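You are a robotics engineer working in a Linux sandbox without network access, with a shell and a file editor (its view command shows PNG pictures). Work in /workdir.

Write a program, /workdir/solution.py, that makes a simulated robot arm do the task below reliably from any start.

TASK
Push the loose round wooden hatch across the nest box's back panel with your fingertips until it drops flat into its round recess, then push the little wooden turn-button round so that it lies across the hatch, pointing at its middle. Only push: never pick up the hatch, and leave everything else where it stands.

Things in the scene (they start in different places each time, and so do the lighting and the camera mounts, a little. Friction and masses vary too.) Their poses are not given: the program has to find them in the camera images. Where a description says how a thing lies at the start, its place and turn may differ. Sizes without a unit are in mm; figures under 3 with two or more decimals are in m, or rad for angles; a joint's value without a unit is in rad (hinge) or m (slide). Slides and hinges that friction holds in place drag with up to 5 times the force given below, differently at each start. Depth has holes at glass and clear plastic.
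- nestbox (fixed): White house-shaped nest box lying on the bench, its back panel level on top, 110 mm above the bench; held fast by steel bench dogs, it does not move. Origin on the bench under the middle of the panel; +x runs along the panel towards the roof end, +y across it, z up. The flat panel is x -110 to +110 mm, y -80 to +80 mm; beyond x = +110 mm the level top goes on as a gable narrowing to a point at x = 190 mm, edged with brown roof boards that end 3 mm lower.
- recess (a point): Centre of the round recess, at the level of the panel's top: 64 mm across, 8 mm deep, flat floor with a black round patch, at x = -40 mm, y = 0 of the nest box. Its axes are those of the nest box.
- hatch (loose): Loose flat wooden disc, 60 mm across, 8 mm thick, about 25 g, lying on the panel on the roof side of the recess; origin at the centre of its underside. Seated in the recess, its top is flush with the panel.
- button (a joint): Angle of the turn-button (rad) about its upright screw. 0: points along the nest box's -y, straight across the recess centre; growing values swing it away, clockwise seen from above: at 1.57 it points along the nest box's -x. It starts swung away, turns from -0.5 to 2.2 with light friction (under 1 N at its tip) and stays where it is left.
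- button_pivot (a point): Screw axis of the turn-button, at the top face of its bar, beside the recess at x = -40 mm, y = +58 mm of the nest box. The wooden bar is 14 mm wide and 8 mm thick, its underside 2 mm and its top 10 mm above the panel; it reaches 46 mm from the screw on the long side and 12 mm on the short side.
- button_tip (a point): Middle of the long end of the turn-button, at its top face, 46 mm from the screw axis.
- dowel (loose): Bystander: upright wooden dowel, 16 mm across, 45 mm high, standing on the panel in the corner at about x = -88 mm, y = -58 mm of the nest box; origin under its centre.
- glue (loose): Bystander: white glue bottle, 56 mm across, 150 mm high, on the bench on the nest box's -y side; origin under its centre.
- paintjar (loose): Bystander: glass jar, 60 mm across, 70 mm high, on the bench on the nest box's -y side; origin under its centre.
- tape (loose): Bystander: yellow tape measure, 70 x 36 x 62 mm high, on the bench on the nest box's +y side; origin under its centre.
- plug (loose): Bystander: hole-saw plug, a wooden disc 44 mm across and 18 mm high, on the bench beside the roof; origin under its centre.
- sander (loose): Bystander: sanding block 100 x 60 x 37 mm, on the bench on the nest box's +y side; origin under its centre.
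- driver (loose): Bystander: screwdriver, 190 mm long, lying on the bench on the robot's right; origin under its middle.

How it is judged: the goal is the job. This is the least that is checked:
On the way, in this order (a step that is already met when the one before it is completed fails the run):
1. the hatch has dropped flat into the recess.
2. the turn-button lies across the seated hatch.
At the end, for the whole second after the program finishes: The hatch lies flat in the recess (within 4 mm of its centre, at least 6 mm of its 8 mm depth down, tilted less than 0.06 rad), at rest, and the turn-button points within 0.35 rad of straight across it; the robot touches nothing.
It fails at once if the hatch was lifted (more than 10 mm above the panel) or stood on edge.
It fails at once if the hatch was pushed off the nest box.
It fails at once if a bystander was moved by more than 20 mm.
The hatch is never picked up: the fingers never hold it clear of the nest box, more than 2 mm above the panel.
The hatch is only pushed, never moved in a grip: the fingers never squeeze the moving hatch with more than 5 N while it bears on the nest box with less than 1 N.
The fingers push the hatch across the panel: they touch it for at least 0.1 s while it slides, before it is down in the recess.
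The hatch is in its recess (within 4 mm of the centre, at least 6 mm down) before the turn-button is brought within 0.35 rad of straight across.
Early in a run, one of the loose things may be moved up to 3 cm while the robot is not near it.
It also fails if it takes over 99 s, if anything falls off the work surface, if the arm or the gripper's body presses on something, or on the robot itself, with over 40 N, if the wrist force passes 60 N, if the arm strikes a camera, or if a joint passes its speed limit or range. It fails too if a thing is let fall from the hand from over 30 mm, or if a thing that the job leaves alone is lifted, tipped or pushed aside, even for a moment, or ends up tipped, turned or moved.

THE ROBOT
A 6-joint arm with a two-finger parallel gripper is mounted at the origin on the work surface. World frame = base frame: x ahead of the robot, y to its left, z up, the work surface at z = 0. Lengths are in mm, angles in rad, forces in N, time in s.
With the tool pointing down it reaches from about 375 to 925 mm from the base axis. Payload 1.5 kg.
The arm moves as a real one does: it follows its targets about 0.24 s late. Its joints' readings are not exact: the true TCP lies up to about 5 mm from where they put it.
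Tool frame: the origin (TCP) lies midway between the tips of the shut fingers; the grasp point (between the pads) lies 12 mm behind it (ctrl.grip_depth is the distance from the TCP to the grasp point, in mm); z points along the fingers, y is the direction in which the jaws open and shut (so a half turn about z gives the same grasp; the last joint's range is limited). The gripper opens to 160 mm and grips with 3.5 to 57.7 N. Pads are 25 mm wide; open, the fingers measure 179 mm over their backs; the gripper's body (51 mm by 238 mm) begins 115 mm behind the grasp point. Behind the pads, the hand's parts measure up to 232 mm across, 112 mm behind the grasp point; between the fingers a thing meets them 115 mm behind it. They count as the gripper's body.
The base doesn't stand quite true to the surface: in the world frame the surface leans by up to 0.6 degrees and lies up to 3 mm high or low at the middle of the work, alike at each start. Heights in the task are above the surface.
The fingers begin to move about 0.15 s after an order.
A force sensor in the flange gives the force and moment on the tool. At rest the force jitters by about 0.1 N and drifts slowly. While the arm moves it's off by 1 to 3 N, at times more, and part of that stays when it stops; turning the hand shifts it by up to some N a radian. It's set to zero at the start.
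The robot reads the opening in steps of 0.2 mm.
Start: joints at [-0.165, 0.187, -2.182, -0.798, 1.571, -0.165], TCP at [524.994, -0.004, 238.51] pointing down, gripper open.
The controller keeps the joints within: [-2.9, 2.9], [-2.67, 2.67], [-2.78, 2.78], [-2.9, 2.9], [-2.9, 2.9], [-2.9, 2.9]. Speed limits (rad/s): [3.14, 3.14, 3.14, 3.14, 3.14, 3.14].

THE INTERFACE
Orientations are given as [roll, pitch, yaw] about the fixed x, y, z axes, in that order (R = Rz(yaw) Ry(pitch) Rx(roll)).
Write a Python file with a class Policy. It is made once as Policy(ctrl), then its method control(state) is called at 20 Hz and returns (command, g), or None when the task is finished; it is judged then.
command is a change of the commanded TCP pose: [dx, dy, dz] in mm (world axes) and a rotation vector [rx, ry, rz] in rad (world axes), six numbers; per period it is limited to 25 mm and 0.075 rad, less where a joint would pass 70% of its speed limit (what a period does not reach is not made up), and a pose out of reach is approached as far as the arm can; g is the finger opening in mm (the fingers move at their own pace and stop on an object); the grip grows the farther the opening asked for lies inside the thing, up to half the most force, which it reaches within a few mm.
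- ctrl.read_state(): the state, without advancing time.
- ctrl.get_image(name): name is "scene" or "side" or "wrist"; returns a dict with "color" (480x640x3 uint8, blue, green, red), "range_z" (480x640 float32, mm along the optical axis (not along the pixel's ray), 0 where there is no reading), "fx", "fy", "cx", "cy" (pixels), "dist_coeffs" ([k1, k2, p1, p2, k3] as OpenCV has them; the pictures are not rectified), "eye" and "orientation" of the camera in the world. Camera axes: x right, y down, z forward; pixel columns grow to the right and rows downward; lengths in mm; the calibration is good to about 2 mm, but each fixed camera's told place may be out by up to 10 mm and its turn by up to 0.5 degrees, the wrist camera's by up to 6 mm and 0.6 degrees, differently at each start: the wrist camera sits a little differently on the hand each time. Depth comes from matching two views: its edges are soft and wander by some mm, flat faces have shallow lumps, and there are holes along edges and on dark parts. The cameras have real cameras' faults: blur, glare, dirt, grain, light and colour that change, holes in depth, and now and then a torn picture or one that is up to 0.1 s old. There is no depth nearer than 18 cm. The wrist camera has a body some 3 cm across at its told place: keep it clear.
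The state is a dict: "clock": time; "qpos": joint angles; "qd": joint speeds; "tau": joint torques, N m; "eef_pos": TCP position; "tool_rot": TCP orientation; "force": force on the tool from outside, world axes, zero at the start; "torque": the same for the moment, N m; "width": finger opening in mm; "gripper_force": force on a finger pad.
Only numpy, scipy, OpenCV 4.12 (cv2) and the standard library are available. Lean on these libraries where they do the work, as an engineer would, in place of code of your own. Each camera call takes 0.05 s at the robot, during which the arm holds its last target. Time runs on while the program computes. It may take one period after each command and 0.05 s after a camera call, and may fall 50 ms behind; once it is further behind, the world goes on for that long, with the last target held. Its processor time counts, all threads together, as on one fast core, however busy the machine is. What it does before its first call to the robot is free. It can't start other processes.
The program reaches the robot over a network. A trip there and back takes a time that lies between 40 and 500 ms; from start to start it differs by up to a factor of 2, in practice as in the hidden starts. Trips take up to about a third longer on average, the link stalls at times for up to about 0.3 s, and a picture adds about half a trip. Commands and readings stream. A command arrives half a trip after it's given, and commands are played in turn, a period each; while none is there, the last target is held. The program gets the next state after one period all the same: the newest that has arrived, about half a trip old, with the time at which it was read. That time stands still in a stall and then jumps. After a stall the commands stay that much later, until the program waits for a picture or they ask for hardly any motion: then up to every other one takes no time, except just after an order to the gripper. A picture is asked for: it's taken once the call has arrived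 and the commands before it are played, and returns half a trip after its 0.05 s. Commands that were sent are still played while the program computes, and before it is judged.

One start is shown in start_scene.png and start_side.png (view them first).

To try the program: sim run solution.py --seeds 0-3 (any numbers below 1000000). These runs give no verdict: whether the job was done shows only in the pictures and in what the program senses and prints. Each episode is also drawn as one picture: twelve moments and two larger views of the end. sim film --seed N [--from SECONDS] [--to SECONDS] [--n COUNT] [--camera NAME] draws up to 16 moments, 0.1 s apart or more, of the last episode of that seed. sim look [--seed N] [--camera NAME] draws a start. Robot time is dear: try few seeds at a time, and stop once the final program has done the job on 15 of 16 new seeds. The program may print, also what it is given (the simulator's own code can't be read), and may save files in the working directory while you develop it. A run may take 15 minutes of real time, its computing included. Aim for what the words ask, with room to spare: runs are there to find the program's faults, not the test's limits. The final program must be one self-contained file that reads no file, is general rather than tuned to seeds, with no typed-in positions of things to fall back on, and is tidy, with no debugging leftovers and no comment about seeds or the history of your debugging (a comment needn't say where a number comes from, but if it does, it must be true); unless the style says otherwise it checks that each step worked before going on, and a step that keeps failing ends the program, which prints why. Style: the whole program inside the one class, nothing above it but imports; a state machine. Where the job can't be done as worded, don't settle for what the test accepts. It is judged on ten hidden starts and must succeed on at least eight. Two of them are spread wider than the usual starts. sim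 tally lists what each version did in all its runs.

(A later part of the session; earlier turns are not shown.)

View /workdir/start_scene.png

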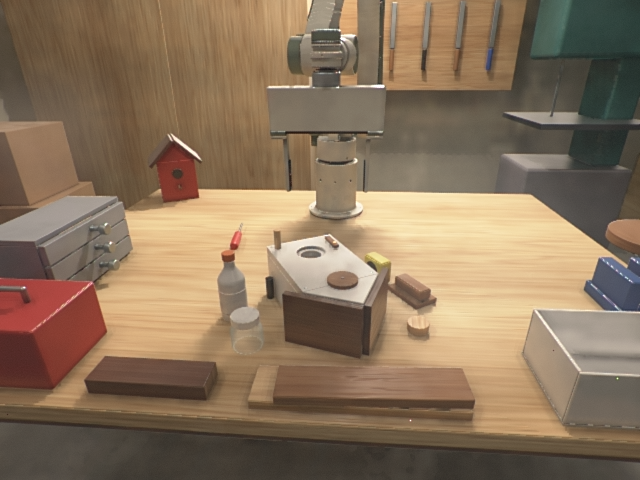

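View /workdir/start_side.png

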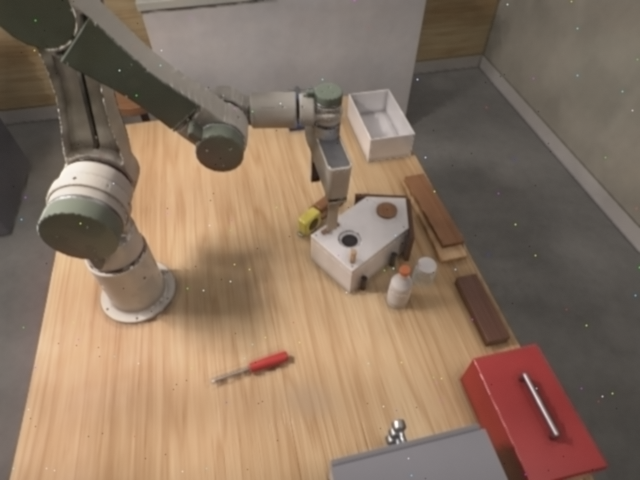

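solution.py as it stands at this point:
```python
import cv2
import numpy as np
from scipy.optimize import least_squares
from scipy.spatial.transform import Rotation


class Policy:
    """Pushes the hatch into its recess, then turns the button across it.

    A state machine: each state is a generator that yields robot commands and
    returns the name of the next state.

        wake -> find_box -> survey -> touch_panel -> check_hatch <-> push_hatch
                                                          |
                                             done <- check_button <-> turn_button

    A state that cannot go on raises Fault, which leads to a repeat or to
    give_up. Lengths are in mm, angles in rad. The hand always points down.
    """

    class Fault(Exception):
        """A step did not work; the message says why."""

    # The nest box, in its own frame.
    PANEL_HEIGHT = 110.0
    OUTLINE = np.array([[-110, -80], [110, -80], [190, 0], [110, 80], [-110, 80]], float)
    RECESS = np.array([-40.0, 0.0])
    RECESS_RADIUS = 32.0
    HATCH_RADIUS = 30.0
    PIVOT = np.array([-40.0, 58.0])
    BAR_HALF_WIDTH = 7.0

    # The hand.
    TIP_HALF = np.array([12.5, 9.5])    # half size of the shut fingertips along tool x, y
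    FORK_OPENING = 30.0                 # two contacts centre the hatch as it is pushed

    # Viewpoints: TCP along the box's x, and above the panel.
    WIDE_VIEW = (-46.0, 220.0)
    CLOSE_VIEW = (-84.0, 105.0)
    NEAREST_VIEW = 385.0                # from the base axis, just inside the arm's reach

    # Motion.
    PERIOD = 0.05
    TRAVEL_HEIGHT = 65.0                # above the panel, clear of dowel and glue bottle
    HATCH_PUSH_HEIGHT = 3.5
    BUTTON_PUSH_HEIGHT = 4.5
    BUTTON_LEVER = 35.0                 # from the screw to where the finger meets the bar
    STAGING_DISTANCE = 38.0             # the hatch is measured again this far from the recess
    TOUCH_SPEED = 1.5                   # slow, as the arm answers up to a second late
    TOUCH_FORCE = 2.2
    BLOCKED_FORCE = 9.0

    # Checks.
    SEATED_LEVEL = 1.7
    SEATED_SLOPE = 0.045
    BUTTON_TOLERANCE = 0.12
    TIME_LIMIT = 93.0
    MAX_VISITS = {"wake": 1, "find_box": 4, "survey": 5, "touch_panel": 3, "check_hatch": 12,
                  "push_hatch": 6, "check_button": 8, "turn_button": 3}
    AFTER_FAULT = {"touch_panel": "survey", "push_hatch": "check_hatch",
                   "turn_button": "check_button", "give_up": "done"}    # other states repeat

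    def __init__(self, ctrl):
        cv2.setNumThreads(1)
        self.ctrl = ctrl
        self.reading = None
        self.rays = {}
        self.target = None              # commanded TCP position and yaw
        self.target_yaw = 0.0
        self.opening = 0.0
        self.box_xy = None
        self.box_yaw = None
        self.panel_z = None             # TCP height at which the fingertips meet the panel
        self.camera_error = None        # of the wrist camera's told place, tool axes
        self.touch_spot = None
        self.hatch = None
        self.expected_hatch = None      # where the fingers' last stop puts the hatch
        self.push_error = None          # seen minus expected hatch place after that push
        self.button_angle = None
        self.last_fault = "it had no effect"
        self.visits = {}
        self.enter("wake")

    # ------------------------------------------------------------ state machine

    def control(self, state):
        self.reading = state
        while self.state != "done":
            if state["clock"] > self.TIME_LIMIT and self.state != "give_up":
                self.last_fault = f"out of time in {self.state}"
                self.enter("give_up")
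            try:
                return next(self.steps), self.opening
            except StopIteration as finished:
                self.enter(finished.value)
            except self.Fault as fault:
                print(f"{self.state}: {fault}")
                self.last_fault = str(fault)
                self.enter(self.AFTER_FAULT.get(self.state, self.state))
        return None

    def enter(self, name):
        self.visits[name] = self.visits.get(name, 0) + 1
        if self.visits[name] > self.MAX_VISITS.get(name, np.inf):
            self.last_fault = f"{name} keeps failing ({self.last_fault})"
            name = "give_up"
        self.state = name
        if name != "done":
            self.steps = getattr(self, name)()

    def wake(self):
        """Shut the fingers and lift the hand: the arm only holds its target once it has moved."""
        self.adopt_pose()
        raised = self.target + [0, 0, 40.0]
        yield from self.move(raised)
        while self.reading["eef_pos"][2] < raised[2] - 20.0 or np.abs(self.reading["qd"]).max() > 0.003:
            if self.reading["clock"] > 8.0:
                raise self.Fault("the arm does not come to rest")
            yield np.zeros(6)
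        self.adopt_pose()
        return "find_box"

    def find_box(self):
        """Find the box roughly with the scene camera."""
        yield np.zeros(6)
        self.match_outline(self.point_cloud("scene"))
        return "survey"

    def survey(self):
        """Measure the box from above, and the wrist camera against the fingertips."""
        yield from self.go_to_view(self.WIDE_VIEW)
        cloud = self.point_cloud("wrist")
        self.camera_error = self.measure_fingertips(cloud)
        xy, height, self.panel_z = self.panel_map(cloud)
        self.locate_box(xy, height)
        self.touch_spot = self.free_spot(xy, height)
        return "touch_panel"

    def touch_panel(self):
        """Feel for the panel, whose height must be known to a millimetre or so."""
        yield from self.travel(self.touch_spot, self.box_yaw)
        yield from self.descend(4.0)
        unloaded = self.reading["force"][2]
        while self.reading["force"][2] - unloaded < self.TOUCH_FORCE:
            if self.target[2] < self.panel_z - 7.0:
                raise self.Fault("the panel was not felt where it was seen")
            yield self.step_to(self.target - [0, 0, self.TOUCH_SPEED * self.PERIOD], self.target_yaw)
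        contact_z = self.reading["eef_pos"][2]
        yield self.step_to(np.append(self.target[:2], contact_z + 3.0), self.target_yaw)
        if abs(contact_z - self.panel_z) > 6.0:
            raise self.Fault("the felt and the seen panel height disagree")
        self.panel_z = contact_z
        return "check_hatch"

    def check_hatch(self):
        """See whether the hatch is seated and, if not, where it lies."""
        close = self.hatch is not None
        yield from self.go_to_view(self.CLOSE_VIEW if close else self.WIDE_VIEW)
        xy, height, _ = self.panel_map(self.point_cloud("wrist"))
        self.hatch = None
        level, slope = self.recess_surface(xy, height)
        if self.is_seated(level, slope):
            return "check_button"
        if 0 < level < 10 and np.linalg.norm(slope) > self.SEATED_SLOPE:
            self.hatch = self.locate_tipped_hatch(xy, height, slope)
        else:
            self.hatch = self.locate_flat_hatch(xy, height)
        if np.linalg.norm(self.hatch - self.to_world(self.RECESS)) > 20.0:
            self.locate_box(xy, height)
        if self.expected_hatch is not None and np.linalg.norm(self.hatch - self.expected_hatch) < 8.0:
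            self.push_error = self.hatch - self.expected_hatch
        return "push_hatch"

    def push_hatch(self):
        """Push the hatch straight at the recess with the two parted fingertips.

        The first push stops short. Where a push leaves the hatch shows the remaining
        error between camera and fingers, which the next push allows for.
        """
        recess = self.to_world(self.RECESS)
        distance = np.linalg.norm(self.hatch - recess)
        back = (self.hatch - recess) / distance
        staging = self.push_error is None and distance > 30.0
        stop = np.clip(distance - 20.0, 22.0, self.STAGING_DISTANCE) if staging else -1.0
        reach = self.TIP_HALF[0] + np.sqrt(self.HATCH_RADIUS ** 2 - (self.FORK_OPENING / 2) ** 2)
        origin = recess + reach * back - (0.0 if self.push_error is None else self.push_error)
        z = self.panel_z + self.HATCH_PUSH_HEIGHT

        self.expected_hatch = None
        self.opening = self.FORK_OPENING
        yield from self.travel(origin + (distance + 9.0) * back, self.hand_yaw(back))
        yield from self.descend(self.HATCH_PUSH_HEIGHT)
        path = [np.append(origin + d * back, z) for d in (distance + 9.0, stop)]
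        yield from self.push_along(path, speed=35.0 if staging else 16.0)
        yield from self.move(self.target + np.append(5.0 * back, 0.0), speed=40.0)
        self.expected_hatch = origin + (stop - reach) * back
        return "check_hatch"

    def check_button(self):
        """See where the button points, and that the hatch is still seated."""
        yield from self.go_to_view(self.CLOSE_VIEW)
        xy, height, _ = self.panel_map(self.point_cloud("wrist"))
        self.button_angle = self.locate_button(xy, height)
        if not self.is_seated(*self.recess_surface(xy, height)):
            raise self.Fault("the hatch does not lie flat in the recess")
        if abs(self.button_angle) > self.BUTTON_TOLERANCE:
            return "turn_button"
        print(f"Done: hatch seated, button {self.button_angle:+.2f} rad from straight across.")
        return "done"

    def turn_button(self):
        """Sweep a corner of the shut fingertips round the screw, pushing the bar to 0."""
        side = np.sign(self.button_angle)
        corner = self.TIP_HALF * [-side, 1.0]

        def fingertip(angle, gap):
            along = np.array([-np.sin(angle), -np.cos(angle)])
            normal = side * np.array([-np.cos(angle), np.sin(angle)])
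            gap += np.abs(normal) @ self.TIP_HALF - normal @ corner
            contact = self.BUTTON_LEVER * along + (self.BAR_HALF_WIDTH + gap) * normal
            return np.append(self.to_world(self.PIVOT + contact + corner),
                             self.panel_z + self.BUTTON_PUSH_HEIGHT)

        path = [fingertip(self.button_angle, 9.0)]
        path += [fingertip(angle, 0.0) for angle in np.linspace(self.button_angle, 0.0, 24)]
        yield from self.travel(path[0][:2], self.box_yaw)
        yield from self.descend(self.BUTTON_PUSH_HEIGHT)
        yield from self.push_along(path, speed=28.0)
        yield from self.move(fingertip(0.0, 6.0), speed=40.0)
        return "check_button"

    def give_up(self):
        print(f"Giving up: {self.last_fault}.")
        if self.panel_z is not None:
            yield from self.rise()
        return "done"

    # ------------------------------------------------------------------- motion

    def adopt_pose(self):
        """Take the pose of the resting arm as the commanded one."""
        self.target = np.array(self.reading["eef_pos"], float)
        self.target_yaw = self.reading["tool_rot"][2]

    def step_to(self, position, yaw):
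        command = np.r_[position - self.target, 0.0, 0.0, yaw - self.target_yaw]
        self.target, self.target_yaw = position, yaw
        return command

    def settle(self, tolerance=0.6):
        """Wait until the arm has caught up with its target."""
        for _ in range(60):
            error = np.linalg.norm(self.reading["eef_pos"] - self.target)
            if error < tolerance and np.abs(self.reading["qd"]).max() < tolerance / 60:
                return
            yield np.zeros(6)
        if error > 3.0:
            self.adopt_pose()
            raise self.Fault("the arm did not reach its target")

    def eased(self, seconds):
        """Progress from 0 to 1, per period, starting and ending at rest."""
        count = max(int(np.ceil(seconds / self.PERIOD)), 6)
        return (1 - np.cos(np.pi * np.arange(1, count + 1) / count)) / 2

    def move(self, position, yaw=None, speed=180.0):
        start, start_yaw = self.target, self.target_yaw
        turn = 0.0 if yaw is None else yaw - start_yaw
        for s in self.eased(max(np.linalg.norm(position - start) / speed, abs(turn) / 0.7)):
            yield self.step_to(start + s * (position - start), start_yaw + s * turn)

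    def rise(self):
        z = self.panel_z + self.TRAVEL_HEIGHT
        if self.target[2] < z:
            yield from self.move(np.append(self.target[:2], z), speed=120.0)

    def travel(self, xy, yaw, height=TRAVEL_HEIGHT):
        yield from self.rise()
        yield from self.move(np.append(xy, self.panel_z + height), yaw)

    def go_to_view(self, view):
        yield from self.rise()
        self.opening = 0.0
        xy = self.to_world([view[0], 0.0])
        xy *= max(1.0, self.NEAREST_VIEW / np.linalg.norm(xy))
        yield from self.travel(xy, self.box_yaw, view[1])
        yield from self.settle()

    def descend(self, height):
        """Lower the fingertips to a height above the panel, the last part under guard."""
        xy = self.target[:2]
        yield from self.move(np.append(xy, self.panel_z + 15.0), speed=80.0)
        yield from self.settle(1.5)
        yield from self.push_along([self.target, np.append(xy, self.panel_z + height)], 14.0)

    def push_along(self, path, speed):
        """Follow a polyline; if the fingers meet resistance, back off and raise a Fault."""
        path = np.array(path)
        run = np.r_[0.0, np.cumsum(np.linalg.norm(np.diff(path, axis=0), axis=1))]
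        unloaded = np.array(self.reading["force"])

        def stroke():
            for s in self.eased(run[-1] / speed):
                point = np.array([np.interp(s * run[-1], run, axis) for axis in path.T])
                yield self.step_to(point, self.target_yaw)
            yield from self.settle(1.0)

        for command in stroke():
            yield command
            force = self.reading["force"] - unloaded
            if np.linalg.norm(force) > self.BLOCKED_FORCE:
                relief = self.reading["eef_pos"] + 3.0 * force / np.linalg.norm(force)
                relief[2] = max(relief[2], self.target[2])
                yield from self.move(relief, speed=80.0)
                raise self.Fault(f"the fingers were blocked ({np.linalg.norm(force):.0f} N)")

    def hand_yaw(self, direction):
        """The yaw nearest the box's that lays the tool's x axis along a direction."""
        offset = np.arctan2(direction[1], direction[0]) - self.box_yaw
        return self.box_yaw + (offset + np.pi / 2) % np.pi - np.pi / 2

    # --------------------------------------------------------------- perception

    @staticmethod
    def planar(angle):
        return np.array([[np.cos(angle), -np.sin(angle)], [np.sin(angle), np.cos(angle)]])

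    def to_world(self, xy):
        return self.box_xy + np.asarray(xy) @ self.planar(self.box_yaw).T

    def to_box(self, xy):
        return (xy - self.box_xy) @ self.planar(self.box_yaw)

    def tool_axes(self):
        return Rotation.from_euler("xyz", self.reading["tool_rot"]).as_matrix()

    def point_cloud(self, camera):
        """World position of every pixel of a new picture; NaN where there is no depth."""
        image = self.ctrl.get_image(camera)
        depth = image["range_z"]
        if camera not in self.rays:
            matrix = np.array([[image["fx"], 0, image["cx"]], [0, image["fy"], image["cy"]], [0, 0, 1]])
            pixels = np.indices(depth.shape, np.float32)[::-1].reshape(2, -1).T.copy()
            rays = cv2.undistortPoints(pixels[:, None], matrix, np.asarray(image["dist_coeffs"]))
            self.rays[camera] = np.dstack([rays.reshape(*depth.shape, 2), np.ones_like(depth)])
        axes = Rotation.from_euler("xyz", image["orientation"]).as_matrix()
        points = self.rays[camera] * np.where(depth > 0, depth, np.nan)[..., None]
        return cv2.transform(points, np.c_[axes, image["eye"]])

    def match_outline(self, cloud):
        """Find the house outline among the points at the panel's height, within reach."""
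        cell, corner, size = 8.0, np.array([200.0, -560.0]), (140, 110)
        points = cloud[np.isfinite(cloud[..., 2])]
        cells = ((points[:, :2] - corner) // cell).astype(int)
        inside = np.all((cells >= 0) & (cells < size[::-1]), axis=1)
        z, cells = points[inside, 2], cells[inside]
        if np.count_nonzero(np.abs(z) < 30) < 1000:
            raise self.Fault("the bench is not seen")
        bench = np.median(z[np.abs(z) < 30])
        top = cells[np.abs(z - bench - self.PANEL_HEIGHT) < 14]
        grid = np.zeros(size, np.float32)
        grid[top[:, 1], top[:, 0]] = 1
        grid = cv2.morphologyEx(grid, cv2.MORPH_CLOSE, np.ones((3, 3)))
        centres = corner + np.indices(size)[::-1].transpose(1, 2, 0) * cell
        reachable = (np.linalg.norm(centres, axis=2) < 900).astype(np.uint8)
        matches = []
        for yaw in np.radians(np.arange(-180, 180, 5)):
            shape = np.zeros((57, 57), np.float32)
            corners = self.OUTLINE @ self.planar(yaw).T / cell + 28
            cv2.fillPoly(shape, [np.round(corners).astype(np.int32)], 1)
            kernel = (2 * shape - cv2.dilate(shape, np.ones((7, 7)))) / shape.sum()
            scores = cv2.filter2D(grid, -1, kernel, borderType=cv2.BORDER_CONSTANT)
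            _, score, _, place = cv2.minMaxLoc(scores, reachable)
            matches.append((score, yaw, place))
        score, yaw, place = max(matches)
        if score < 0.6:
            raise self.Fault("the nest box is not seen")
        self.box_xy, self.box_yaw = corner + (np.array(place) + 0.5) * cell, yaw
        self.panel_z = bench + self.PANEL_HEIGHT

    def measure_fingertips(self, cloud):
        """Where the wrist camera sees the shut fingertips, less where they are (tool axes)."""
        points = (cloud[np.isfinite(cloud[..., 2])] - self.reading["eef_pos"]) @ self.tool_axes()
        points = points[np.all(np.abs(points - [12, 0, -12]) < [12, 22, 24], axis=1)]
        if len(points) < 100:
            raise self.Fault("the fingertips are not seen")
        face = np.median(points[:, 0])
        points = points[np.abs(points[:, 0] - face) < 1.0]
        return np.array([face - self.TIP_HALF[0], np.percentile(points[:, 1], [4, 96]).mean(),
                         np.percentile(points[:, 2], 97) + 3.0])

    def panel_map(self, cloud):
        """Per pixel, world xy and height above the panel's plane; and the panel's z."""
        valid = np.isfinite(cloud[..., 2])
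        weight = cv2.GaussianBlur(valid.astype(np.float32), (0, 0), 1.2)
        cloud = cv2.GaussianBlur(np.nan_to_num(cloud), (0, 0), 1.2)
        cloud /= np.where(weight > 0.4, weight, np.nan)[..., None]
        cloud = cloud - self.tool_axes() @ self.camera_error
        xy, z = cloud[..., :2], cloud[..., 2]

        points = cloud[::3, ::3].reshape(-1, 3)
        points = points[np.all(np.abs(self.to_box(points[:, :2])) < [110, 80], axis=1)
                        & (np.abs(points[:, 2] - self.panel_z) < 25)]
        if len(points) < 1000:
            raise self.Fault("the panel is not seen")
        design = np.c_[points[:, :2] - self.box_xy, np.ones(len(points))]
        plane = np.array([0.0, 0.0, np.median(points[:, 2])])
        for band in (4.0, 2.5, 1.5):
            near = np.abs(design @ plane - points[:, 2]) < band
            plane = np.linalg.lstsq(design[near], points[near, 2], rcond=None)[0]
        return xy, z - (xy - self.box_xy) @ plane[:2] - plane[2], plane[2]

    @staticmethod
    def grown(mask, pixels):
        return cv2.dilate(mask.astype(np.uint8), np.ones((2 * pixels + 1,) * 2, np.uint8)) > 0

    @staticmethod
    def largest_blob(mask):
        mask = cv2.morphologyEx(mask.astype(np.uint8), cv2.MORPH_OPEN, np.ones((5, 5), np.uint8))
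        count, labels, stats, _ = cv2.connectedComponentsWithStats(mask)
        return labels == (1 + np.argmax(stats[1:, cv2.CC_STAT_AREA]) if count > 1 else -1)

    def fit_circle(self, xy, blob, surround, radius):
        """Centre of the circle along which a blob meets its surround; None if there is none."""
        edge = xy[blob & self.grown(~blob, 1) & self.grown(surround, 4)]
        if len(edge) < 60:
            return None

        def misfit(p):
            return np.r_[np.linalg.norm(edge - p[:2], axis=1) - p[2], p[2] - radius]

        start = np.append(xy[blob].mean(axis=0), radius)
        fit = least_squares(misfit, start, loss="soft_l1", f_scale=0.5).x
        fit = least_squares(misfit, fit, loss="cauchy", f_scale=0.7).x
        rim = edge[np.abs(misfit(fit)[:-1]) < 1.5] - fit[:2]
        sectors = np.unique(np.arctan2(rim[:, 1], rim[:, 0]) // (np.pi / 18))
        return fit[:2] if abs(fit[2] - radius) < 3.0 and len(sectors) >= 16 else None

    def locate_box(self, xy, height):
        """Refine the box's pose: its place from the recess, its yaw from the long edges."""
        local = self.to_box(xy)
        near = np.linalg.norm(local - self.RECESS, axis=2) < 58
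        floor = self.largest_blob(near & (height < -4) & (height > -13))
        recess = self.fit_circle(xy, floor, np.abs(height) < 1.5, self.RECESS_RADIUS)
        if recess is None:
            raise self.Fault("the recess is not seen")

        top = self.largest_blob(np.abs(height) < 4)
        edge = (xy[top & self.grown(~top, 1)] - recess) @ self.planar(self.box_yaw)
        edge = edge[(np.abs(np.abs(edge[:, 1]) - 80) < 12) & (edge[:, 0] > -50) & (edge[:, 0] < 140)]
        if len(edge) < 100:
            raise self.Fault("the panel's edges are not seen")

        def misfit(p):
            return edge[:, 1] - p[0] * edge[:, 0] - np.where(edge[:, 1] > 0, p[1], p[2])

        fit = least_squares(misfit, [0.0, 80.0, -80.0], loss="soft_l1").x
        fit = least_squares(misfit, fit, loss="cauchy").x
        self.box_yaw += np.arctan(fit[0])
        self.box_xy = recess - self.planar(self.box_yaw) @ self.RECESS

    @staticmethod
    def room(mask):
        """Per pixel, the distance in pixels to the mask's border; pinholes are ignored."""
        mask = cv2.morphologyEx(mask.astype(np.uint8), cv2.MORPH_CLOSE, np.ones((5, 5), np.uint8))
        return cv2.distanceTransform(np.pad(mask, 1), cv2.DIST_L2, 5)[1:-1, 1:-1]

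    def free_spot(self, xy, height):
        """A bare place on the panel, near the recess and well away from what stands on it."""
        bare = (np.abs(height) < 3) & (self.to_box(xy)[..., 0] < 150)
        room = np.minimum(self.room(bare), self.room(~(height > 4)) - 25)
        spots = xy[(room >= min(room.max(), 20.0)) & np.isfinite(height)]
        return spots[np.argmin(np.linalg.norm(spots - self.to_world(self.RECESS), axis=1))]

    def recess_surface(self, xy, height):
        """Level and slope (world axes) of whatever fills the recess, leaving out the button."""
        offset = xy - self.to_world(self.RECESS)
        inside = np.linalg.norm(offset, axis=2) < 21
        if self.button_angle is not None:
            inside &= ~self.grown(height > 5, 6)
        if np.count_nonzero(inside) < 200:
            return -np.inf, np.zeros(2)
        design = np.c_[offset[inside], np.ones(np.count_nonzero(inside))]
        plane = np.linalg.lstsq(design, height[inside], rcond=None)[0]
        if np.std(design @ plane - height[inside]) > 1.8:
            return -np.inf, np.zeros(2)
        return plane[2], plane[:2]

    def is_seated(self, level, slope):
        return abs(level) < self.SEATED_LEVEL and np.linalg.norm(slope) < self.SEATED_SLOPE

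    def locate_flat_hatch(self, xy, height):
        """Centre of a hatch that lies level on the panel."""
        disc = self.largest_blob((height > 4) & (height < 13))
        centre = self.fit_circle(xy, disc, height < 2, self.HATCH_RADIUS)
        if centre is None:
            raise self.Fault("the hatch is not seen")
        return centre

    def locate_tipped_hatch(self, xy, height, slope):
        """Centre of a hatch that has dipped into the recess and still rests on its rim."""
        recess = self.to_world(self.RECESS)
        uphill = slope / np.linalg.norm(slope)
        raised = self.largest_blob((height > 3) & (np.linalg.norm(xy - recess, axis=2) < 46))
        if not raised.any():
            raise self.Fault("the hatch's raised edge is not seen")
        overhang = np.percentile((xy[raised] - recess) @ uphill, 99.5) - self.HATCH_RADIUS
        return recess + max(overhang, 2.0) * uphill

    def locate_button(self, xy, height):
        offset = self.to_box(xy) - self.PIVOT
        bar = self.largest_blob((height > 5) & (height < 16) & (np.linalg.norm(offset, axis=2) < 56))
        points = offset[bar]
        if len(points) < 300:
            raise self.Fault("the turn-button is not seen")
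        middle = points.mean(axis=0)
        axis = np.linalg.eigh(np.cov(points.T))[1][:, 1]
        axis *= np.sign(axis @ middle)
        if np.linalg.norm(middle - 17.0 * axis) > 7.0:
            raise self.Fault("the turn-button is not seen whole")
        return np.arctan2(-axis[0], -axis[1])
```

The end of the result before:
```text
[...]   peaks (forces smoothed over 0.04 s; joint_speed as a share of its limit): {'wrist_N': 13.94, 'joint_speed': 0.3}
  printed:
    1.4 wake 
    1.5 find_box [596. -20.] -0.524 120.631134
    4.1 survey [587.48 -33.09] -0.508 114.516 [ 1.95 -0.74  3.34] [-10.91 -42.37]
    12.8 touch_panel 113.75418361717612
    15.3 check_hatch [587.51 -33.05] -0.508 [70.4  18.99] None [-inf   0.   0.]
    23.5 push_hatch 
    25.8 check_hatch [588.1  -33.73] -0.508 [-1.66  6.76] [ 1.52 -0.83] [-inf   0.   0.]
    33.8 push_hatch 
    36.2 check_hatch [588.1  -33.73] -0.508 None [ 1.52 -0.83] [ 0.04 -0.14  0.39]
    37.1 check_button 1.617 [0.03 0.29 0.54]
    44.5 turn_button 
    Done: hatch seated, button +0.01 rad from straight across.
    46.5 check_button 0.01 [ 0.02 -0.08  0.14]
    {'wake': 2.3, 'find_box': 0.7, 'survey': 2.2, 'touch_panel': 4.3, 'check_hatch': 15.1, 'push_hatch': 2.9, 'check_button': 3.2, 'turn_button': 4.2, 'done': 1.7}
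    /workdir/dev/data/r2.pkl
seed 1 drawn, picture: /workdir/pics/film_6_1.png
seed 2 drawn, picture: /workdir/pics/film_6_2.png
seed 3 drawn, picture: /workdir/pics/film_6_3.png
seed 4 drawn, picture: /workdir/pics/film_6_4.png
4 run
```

```bash
cd /workdir; cat > dev/ends.py <<'E'
import pickle,sys,cv2,numpy as np
rows=[]
for f in sys.argv[1:]:
    d=[x for x in pickle.load(open(f,'rb'))['im'] if x[0]=='wrist']
    pick=[d[0],d[2],d[-2],d[-1]]
    rows.append(np.hstack([cv2.convertScaleAbs(x[1]['color'][:330,120:520],alpha=140/x[1]['color'][:330,120:520].mean()) for x in pick]))
cv2.imwrite('/tmp/v.png',np.vstack(rows))
E
python3 dev/ends.py dev/data/r{3,4,5,2}.pkl; sim film --seed 2 --from 33.5 --to 37.5 --n 12 --camera wrist
```

View /tmp/v.png

```text
picture: /workdir/pics/part_0_2.png
```

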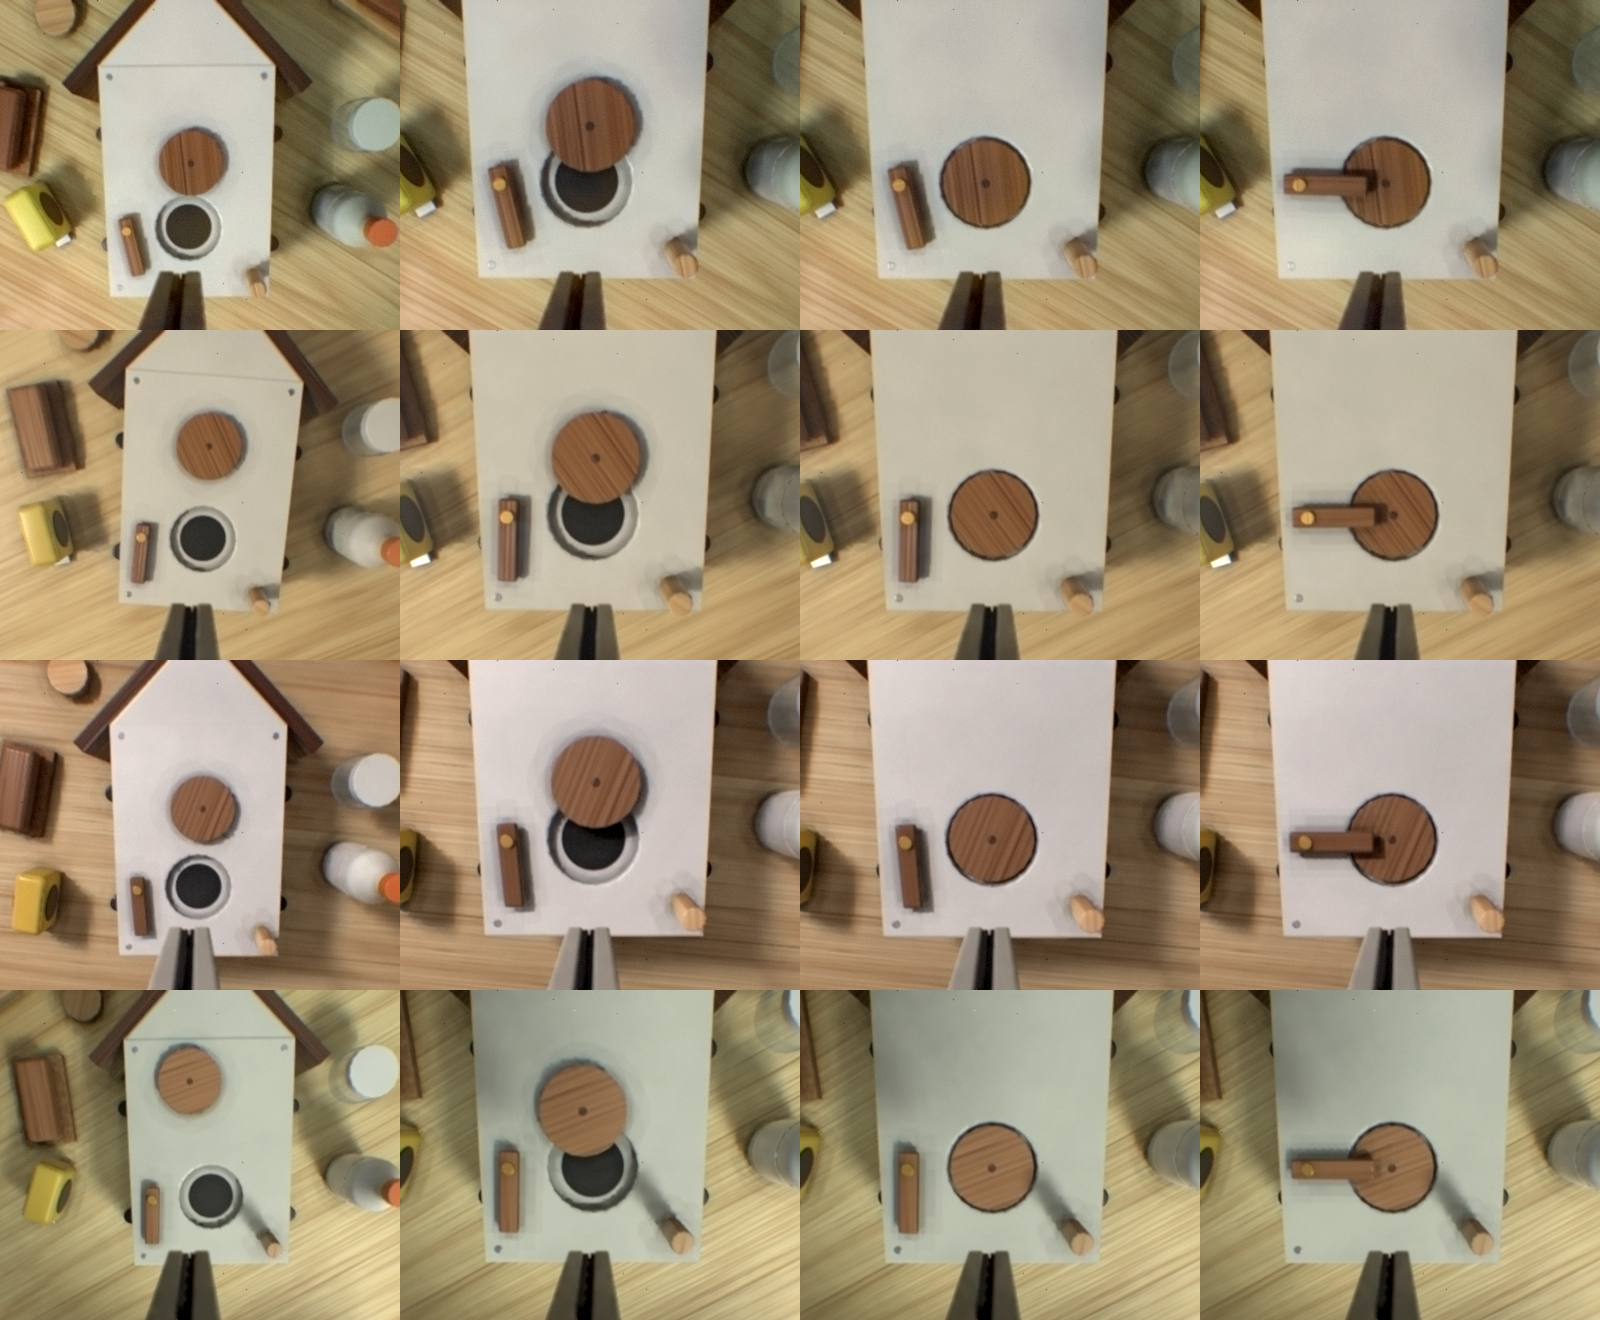

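View /workdir/pics/part_0_2.png

```bash
cd /workdir; for k in "short -5.5,0" "side -2,5"; do set -- $k; cat solution.py dev/wrap.txt > dev/inj_$1.py; cat >> dev/inj_$1.py <<E
    def push_hatch(s):
        if s.visits['push_hatch']==2: s.push_error=s.push_error+s.planar(s.box_yaw)@np.array([$2])
        return (yield from super().push_hatch())
E
done; sim run dev/inj_short.py --seeds 5; sim run dev/inj_side.py --seeds 6
```

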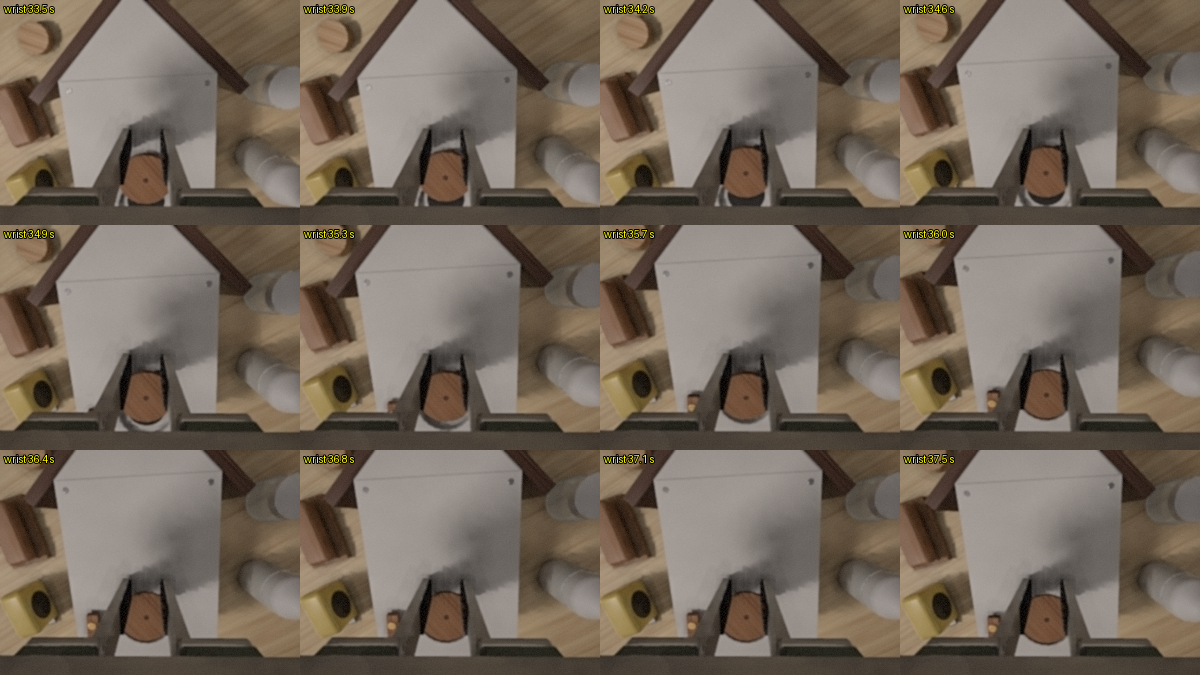

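```text
seed 5: ran (47.63 s, 0.34 s of it while the program computed)
  peaks (forces smoothed over 0.04 s; joint_speed as a share of its limit): {'wrist_N': 12.26, 'joint_speed': 0.26}
  printed:
    1.3 wake 
    1.4 find_box [588. 140.] -0.262 117.787834
    4.0 survey [577.65 142.11] -0.272 114.131 [4.82 0.54 1.25] [ -0.8  -33.23]
    12.3 touch_panel 113.83978114019715
    14.7 check_hatch [577.69 141.9 ] -0.271 [78.49 28.26] None [-inf   0.   0.]
    22.9 push_hatch 
    25.2 check_hatch [578.33 141.68] -0.272 [-1.31  7.34] [ 1.91 -2.1 ] [-inf   0.   0.]
    33.3 push_hatch 
    35.5 check_hatch [578.33 141.68] -0.272 None [-3.39 -0.63] [ 0.09  0.11 -0.26]
    36.2 check_button 1.796 [ 0.07 -0.22 -0.01]
    43.8 turn_button 
    Done: hatch seated, button -0.03 rad from straight across.
    45.7 check_button -0.034 [ 0.03 -0.2  -0.56]
    {'wake': 2.6, 'find_box': 0.4, 'survey': 1.9, 'touch_panel': 2.5, 'check_hatch': 12.3, 'push_hatch': 1.9, 'check_button': 2.6, 'turn_button': 3.0, 'done': 0.4}
    /workdir/dev/data/r6.pkl
seed 5 drawn, picture: /workdir/pics/film_7_5.png
1 run
seed 6: ran (55.51 s, 0.37 s of it while the program computed)
  peaks (forces smoothed over 0.04 s; joint_speed as a share of its limit): {'wrist_N': 19.34, 'joint_speed': 0.26}
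  printed:
    1.4 wake 
    1.4 find_box [540.  52.] -0.087 114.739716
    4.1 survey [528.35  50.67] -0.157 114.431 [-0.16  0.41 -5.32] [ 8.25 16.36]
    13.7 touch_panel 113.51444683938774
    16.5 check_hatch [527.8   50.62] -0.16 [ 94.81 -11.66] None [-inf   0.   0.]
    26.3 push_hatch 
    28.9 check_hatch [528.9  50.7] -0.157 [-1.49 -4.67] [ 1.54 -1.41] [-inf   0.   0.]
    38.1 push_hatch 
    40.4 check_hatch [528.9  50.7] -0.157 None [0.34 3.85] [0.1  0.43 0.4 ]
    41.6 check_button 1.893 [0.08 0.3  0.24]
    50.9 turn_button 
    Done: hatch seated, button -0.00 rad from straight across.
    53.1 check_button -0.002 [0.04 0.24 0.05]
    {'wake': 2.4, 'find_box': 0.5, 'survey': 1.8, 'touch_panel': 2.7, 'check_hatch': 19.7, 'push_hatch': 1.9, 'check_button': 2.0, 'turn_button': 3.0, 'done': 1.0}
    /workdir/dev/data/r7.pkl
seed 6 drawn, picture: /workdir/pics/film_8_6.png
1 run
```

```bash
cd /workdir; cat solution.py dev/wrap.txt > dev/inj_short.py; cat >> dev/inj_short.py <<E
    def push_hatch(s):
        if s.visits['push_hatch']==2: s.push_error=s.push_error+s.planar(s.box_yaw)@np.array([-9.,0])
        return (yield from super().push_hatch())
    def turn_button(s):
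        d=s.planar(s.box_yaw)@np.array([9.,0])*(s.visits['turn_button']==1)
        s.box_xy=s.box_xy+d
        r=yield from super().turn_button()
        s.box_xy=s.box_xy-d
        return r
E
sim run dev/inj_short.py --seeds 7-8
```

```text
seed 7: ran (63.62 s, 0.31 s of it while the program computed)
  peaks (forces smoothed over 0.04 s; joint_speed as a share of its limit): {'wrist_N': 21.37, 'joint_speed': 0.29}
  printed:
    1.4 wake 
    1.5 find_box [532. 188.] -0.349 115.75207
    4.9 survey [522.51 183.25] -0.334 113.444 [-0.59 -2.7  -1.22] [-28.61 -49.81]
    14.3 touch_panel 112.88379883721021
    17.0 check_hatch [522.81 183.79] -0.335 [97.14 -7.58] None [-inf   0.   0.]
    26.6 push_hatch 
    29.1 check_hatch [523.68 183.78] -0.335 [-1.08 -3.5 ] [ 1.33 -1.66] [-inf   0.   0.]
    38.3 push_hatch 
    40.6 check_hatch [523.68 183.78] -0.335 None [-7.17  1.3 ] [ 0.04 -0.02 -0.54]
    41.8 check_button 1.551 [ 0.01 -0.31 -0.31]
    50.0 turn_button 
    52.0 check_button -0.481 [ 0.03 -0.16  0.02]
    58.8 turn_button 
    Done: hatch seated, button -0.02 rad from straight across.
    61.2 check_button -0.019 [0.05 0.34 0.1 ]
    {'wake': 1.1, 'find_box': 0.4, 'survey': 1.9, 'touch_panel': 4.8, 'check_hatch': 21.5, 'push_hatch': 1.9, 'check_button': 4.4, 'turn_button': 4.5, 'done': 0.7}
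    /workdir/dev/data/r8.pkl
seed 8: ran (90.64 s, 0.27 s of it while the program computed)
  peaks (forces smoothed over 0.04 s; joint_speed as a share of its limit): {'wrist_N': 17.93, 'joint_speed': 0.21}
  printed:
    1.8 wake 
    1.9 find_box [644.  76.] 0.349 109.1802
    5.0 survey [620.36  67.14] 0.331 115.445 [-0.51 -2.53 -2.37] [10.29  2.3 ]
    14.5 touch_panel 114.47683092085869
    17.3 check_hatch [620.03  66.31] 0.329 [92.38 17.91] None [-inf   0.   0.]
    26.9 push_hatch 
    29.4 check_hatch [620.88  66.76] 0.33 [-2.2   2.72] [ 1.75 -1.75] [-inf   0.   0.]
    38.5 push_hatch 
    40.9 check_hatch [620.88  66.76] 0.33 [-38.   0.] [-3.96 -3.63] [ 3.64 12.78  4.39]
    47.7 push_hatch 
    50.1 check_hatch [620.88  66.76] 0.33 [-38.    -0.08] [-1.09 -2.73] [ 3.66 13.21  3.93]
    56.4 push_hatch 
    58.9 check_hatch [620.88  66.76] 0.33 [-38.    -0.05] [ 1.77 -1.85] [ 3.69 12.87  4.04]
    65.4 push_hatch 
    67.8 check_hatch [620.88  66.76] 0.33 None [ 1.77 -1.85] [0.05 0.14 0.46]
    68.9 check_button 1.611 [ 0.04 -0.17  0.09]
    77.0 turn_button 
    79.3 check_button -0.446 [ 0.07 -0.01  0.07]
    85.9 turn_button 
    Done: hatch seated, button -0.01 rad from straight across.
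    88.3 check_button -0.012 [0.01 0.1  0.01]
    {'wake': 2.7, 'find_box': 0.6, 'survey': 2.3, 'touch_panel': 4.0, 'check_hatch': 17.1, 'push_hatch': 3.3, 'check_button': 4.8, 'turn_button': 5.2, 'done': 1.7}
    /workdir/dev/data/r9.pkl
seed 7 drawn, picture: /workdir/pics/film_10_7.png
seed 8 drawn, picture: /workdir/pics/film_10_8.png
2 run
```

```bash
cd /workdir; cat > dev/m.py <<'E'
import sys,pickle,glob,numpy as np
src=open('/workdir/solution.py').read().replace("        if score < 0.6:","        print('score',round(score,2),'flip',round(max(m[0] for m in matches if np.cos(m[1]-yaw)<0.7),2),end=' ')\n        if score < 0.6:").replace("        return fit[:2] if abs","        print('r',round(fit[2],1),len(sectors),end=' | ')\n        return fit[:2] if abs").replace("        face = np.median","        print('tip',len(points),end=' ')\n        face = np.median")
exec(src)
class C:
    def get_image(s,n): return s.im
for f in sorted(glob.glob('/workdir/dev/data/r*.pkl')):
    d=pickle.load(open(f,'rb'))['im']; c=C(); p=Policy(c); c.im=d[0][1]; p.match_outline(p.point_cloud('scene'))
    for i in (1,2,3):
        c.im=d[i][1]; p.reading=d[i][2]; cl=p.point_cloud('wrist')
        if i==1: p.camera_error=p.measure_fingertips(cl)
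        xy,h,z=p.panel_map(cl); p.locate_box(xy,h); q=p.to_box(p.locate_flat_hatch(xy,h))
        if i<3: print(np.round(q),end='')
    print()
E
python3 dev/m.py; sed -n 1,215p solution.py; awk 'length>105' solution.py
```

```text
score 0.82 flip 0.76 tip 687 r 30.8 32 | r 29.3 31 | [66.  9.]r 31.2 34 | r 28.9 36 | [66.  9.]r 31.3 26 | r 29.3 36 | 
score 0.7 flip 0.68 tip 753 r 31.1 36 | r 29.4 36 | [70. 18.]r 31.1 36 | r 29.3 36 | [70. 19.]r 31.3 26 | r 29.1 36 | 
score 0.83 flip 0.76 tip 689 r 31.2 36 | r 29.1 36 | [23. -3.]r 30.8 36 | r 28.9 36 | [23. -3.]r 31.1 26 | r 29.3 36 | 
score 0.83 flip 0.77 tip 777 r 31.3 36 | r 29.1 36 | [47.  1.]r 31.2 36 | r 29.3 36 | [48.  1.]r 31.3 26 | r 29.4 36 | 
score 0.83 flip 0.79 tip 593 r 30.8 36 | r 29.1 36 | [36. -4.]r 31.1 36 | r 29.1 36 | [36. -3.]r 31.6 26 | r 29.2 36 | 
score 0.82 flip 0.8 tip 588 r 31.3 36 | r 29.2 36 | [79. 28.]r 31.3 36 | r 29.1 36 | [78. 28.]r 31.6 26 | r 29.3 36 | 
score 0.82 flip 0.78 tip 552 r 31.2 36 | r 29.3 36 | [ 94. -12.]r 30.9 36 | r 29.4 36 | [ 95. -12.]r 31.2 25 | r 29.2 36 | 
score 0.84 flip 0.77 tip 619 r 31.3 36 | r 29.2 36 | [97. -7.]r 31.5 36 | r 29.3 36 | [97. -8.]r 31.5 26 | r 29.4 36 | 
score 0.82 flip 0.76 tip 688 r 31.1 36 | r 29.2 36 | [92. 18.]r 31.1 36 | r 28.9 36 | [92. 18.]r 31.2 25 | r 29.2 36 | 
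import cv2
import numpy as np
from scipy.optimize import least_squares
from scipy.spatial.transform import Rotation


class Policy:
    """Pushes the hatch into its recess, then turns the button across it.

    A state machine: each state is a generator that yields robot commands and
    returns the name of the next state.

        wake -> find_box -> survey -> touch_panel -> check_hatch <-> push_hatch
                                                          |
                                             done <- check_button <-> turn_button

    A state that cannot go on raises Fault, which leads to a repeat or to
    give_up. Lengths are in mm, angles in rad. The hand always points down.
    """

    class Fault(Exception):
        """A step did not work; the message says why."""

    # The nest box, in its own frame.
    PANEL_HEIGHT = 110.0
    OUTLINE = np.array([[-110, -80], [110, -80], [190, 0], [110, 80], [-110, 80]], float)
    RECESS = np.array([-40.0, 0.0])
    RECESS_RADIUS = 32.0
    HATCH_RADIUS = 30.0
    PIVOT = np.array([-40.0, 58.0])
    BAR_HALF_WIDTH = 7.0

    # The hand.
    TIP_HALF = np.array([12.5, 9.5])    # half size of the shut fingertips along tool x, y
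    FORK_OPENING = 30.0                 # two contacts centre the hatch as it is pushed

    # Viewpoints: TCP along the box's x, and above the panel.
    WIDE_VIEW = (-46.0, 220.0)
    CLOSE_VIEW = (-84.0, 105.0)
    NEAREST_VIEW = 385.0                # from the base axis, just inside the arm's reach

    # Motion.
    PERIOD = 0.05
    TRAVEL_HEIGHT = 65.0                # above the panel, clear of dowel and glue bottle
    HATCH_PUSH_HEIGHT = 3.5
    BUTTON_PUSH_HEIGHT = 4.5
    BUTTON_LEVER = 35.0                 # from the screw to where the finger meets the bar
    STAGING_DISTANCE = 38.0             # the hatch is measured again this far from the recess
    TOUCH_SPEED = 1.5                   # slow, as the arm answers up to a second late
    TOUCH_FORCE = 2.2
    BLOCKED_FORCE = 9.0

    # Checks.
    SEATED_LEVEL = 1.7
    SEATED_SLOPE = 0.045
    BUTTON_TOLERANCE = 0.12
    TIME_LIMIT = 93.0
    MAX_VISITS = {"wake": 1, "find_box": 4, "survey": 5, "touch_panel": 3, "check_hatch": 12,
                  "push_hatch": 6, "check_button": 8, "turn_button": 3}
    AFTER_FAULT = {"touch_panel": "survey", "push_hatch": "check_hatch",
                   "turn_button": "check_button", "give_up": "done"}    # other states repeat

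    def __init__(self, ctrl):
        cv2.setNumThreads(1)
        self.ctrl = ctrl
        self.reading = None
        self.rays = {}
        self.target = None              # commanded TCP position and yaw
        self.target_yaw = 0.0
        self.opening = 0.0
        self.box_xy = None
        self.box_yaw = None
        self.panel_z = None             # TCP height at which the fingertips meet the panel
        self.camera_error = None        # of the wrist camera's told place, tool axes
        self.touch_spot = None
        self.hatch = None
        self.expected_hatch = None      # where the fingers' last stop puts the hatch
        self.push_error = None          # seen minus expected hatch place after that push
        self.button_angle = None
        self.last_fault = "it had no effect"
        self.visits = {}
        self.enter("wake")

    # ------------------------------------------------------------ state machine

    def control(self, state):
        self.reading = state
        while self.state != "done":
            if state["clock"] > self.TIME_LIMIT and self.state != "give_up":
                self.last_fault = f"out of time in {self.state}"
                self.enter("give_up")
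            try:
                return next(self.steps), self.opening
            except StopIteration as finished:
                self.enter(finished.value)
            except self.Fault as fault:
                print(f"{self.state}: {fault}")
                self.last_fault = str(fault)
                self.enter(self.AFTER_FAULT.get(self.state, self.state))
        return None

    def enter(self, name):
        self.visits[name] = self.visits.get(name, 0) + 1
        if self.visits[name] > self.MAX_VISITS.get(name, np.inf):
            self.last_fault = f"{name} keeps failing ({self.last_fault})"
            name = "give_up"
        self.state = name
        if name != "done":
            self.steps = getattr(self, name)()

    def wake(self):
        """Shut the fingers and lift the hand: the arm only holds its target once it has moved."""
        self.adopt_pose()
        raised = self.target + [0, 0, 40.0]
        yield from self.move(raised)
        while self.reading["eef_pos"][2] < raised[2] - 20.0 or np.abs(self.reading["qd"]).max() > 0.003:
            if self.reading["clock"] > 8.0:
                raise self.Fault("the arm does not come to rest")
            yield np.zeros(6)
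        self.adopt_pose()
        return "find_box"

    def find_box(self):
        """Find the box roughly with the scene camera."""
        yield np.zeros(6)
        self.match_outline(self.point_cloud("scene"))
        return "survey"

    def survey(self):
        """Measure the box from above, and the wrist camera against the fingertips."""
        yield from self.go_to_view(self.WIDE_VIEW)
        cloud = self.point_cloud("wrist")
        self.camera_error = self.measure_fingertips(cloud)
        xy, height, self.panel_z = self.panel_map(cloud)
        self.locate_box(xy, height)
        self.touch_spot = self.free_spot(xy, height)
        return "touch_panel"

    def touch_panel(self):
        """Feel for the panel, whose height must be known to a millimetre or so."""
        yield from self.travel(self.touch_spot, self.box_yaw)
        yield from self.descend(4.0)
        unloaded = self.reading["force"][2]
        while self.reading["force"][2] - unloaded < self.TOUCH_FORCE:
            if self.target[2] < self.panel_z - 7.0:
                raise self.Fault("the panel was not felt where it was seen")
            yield self.step_to(self.target - [0, 0, self.TOUCH_SPEED * self.PERIOD], self.target_yaw)
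        contact_z = self.reading["eef_pos"][2]
        yield self.step_to(np.append(self.target[:2], contact_z + 3.0), self.target_yaw)
        if abs(contact_z - self.panel_z) > 6.0:
            raise self.Fault("the felt and the seen panel height disagree")
        self.panel_z = contact_z
        return "check_hatch"

    def check_hatch(self):
        """See whether the hatch is seated and, if not, where it lies."""
        close = self.hatch is not None
        yield from self.go_to_view(self.CLOSE_VIEW if close else self.WIDE_VIEW)
        xy, height, _ = self.panel_map(self.point_cloud("wrist"))
        self.hatch = None
        level, slope = self.recess_surface(xy, height)
        if self.is_seated(level, slope):
            return "check_button"
        if 0 < level < 10 and np.linalg.norm(slope) > self.SEATED_SLOPE:
            self.hatch = self.locate_tipped_hatch(xy, height, slope)
        else:
            self.hatch = self.locate_flat_hatch(xy, height)
        if np.linalg.norm(self.hatch - self.to_world(self.RECESS)) > 20.0:
            self.locate_box(xy, height)
        if self.expected_hatch is not None and np.linalg.norm(self.hatch - self.expected_hatch) < 8.0:
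            self.push_error = self.hatch - self.expected_hatch
        return "push_hatch"

    def push_hatch(self):
        """Push the hatch straight at the recess with the two parted fingertips.

        The first push stops short. Where a push leaves the hatch shows the remaining
        error between camera and fingers, which the next push allows for.
        """
        recess = self.to_world(self.RECESS)
        distance = np.linalg.norm(self.hatch - recess)
        back = (self.hatch - recess) / distance
        staging = self.push_error is None and distance > 30.0
        stop = np.clip(distance - 20.0, 22.0, self.STAGING_DISTANCE) if staging else -1.0
        reach = self.TIP_HALF[0] + np.sqrt(self.HATCH_RADIUS ** 2 - (self.FORK_OPENING / 2) ** 2)
        origin = recess + reach * back - (0.0 if self.push_error is None else self.push_error)
        z = self.panel_z + self.HATCH_PUSH_HEIGHT

        self.expected_hatch = None
        self.opening = self.FORK_OPENING
        yield from self.travel(origin + (distance + 9.0) * back, self.hand_yaw(back))
        yield from self.descend(self.HATCH_PUSH_HEIGHT)
        path = [np.append(origin + d * back, z) for d in (distance + 9.0, stop)]
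        yield from self.push_along(path, speed=35.0 if staging else 16.0)
        yield from self.move(self.target + np.append(5.0 * back, 0.0), speed=40.0)
        self.expected_hatch = origin + (stop - reach) * back
        return "check_hatch"

    def check_button(self):
        """See where the button points, and that the hatch is still seated."""
        yield from self.go_to_view(self.CLOSE_VIEW)
        xy, height, _ = self.panel_map(self.point_cloud("wrist"))
        self.button_angle = self.locate_button(xy, height)
        if not self.is_seated(*self.recess_surface(xy, height)):
            raise self.Fault("the hatch does not lie flat in the recess")
        if abs(self.button_angle) > self.BUTTON_TOLERANCE:
            return "turn_button"
        print(f"Done: hatch seated, button {self.button_angle:+.2f} rad from straight across.")
        return "done"

    def turn_button(self):
        """Sweep a corner of the shut fingertips round the screw, pushing the bar to 0."""
        side = np.sign(self.button_angle)
        corner = self.TIP_HALF * [-side, 1.0]
```

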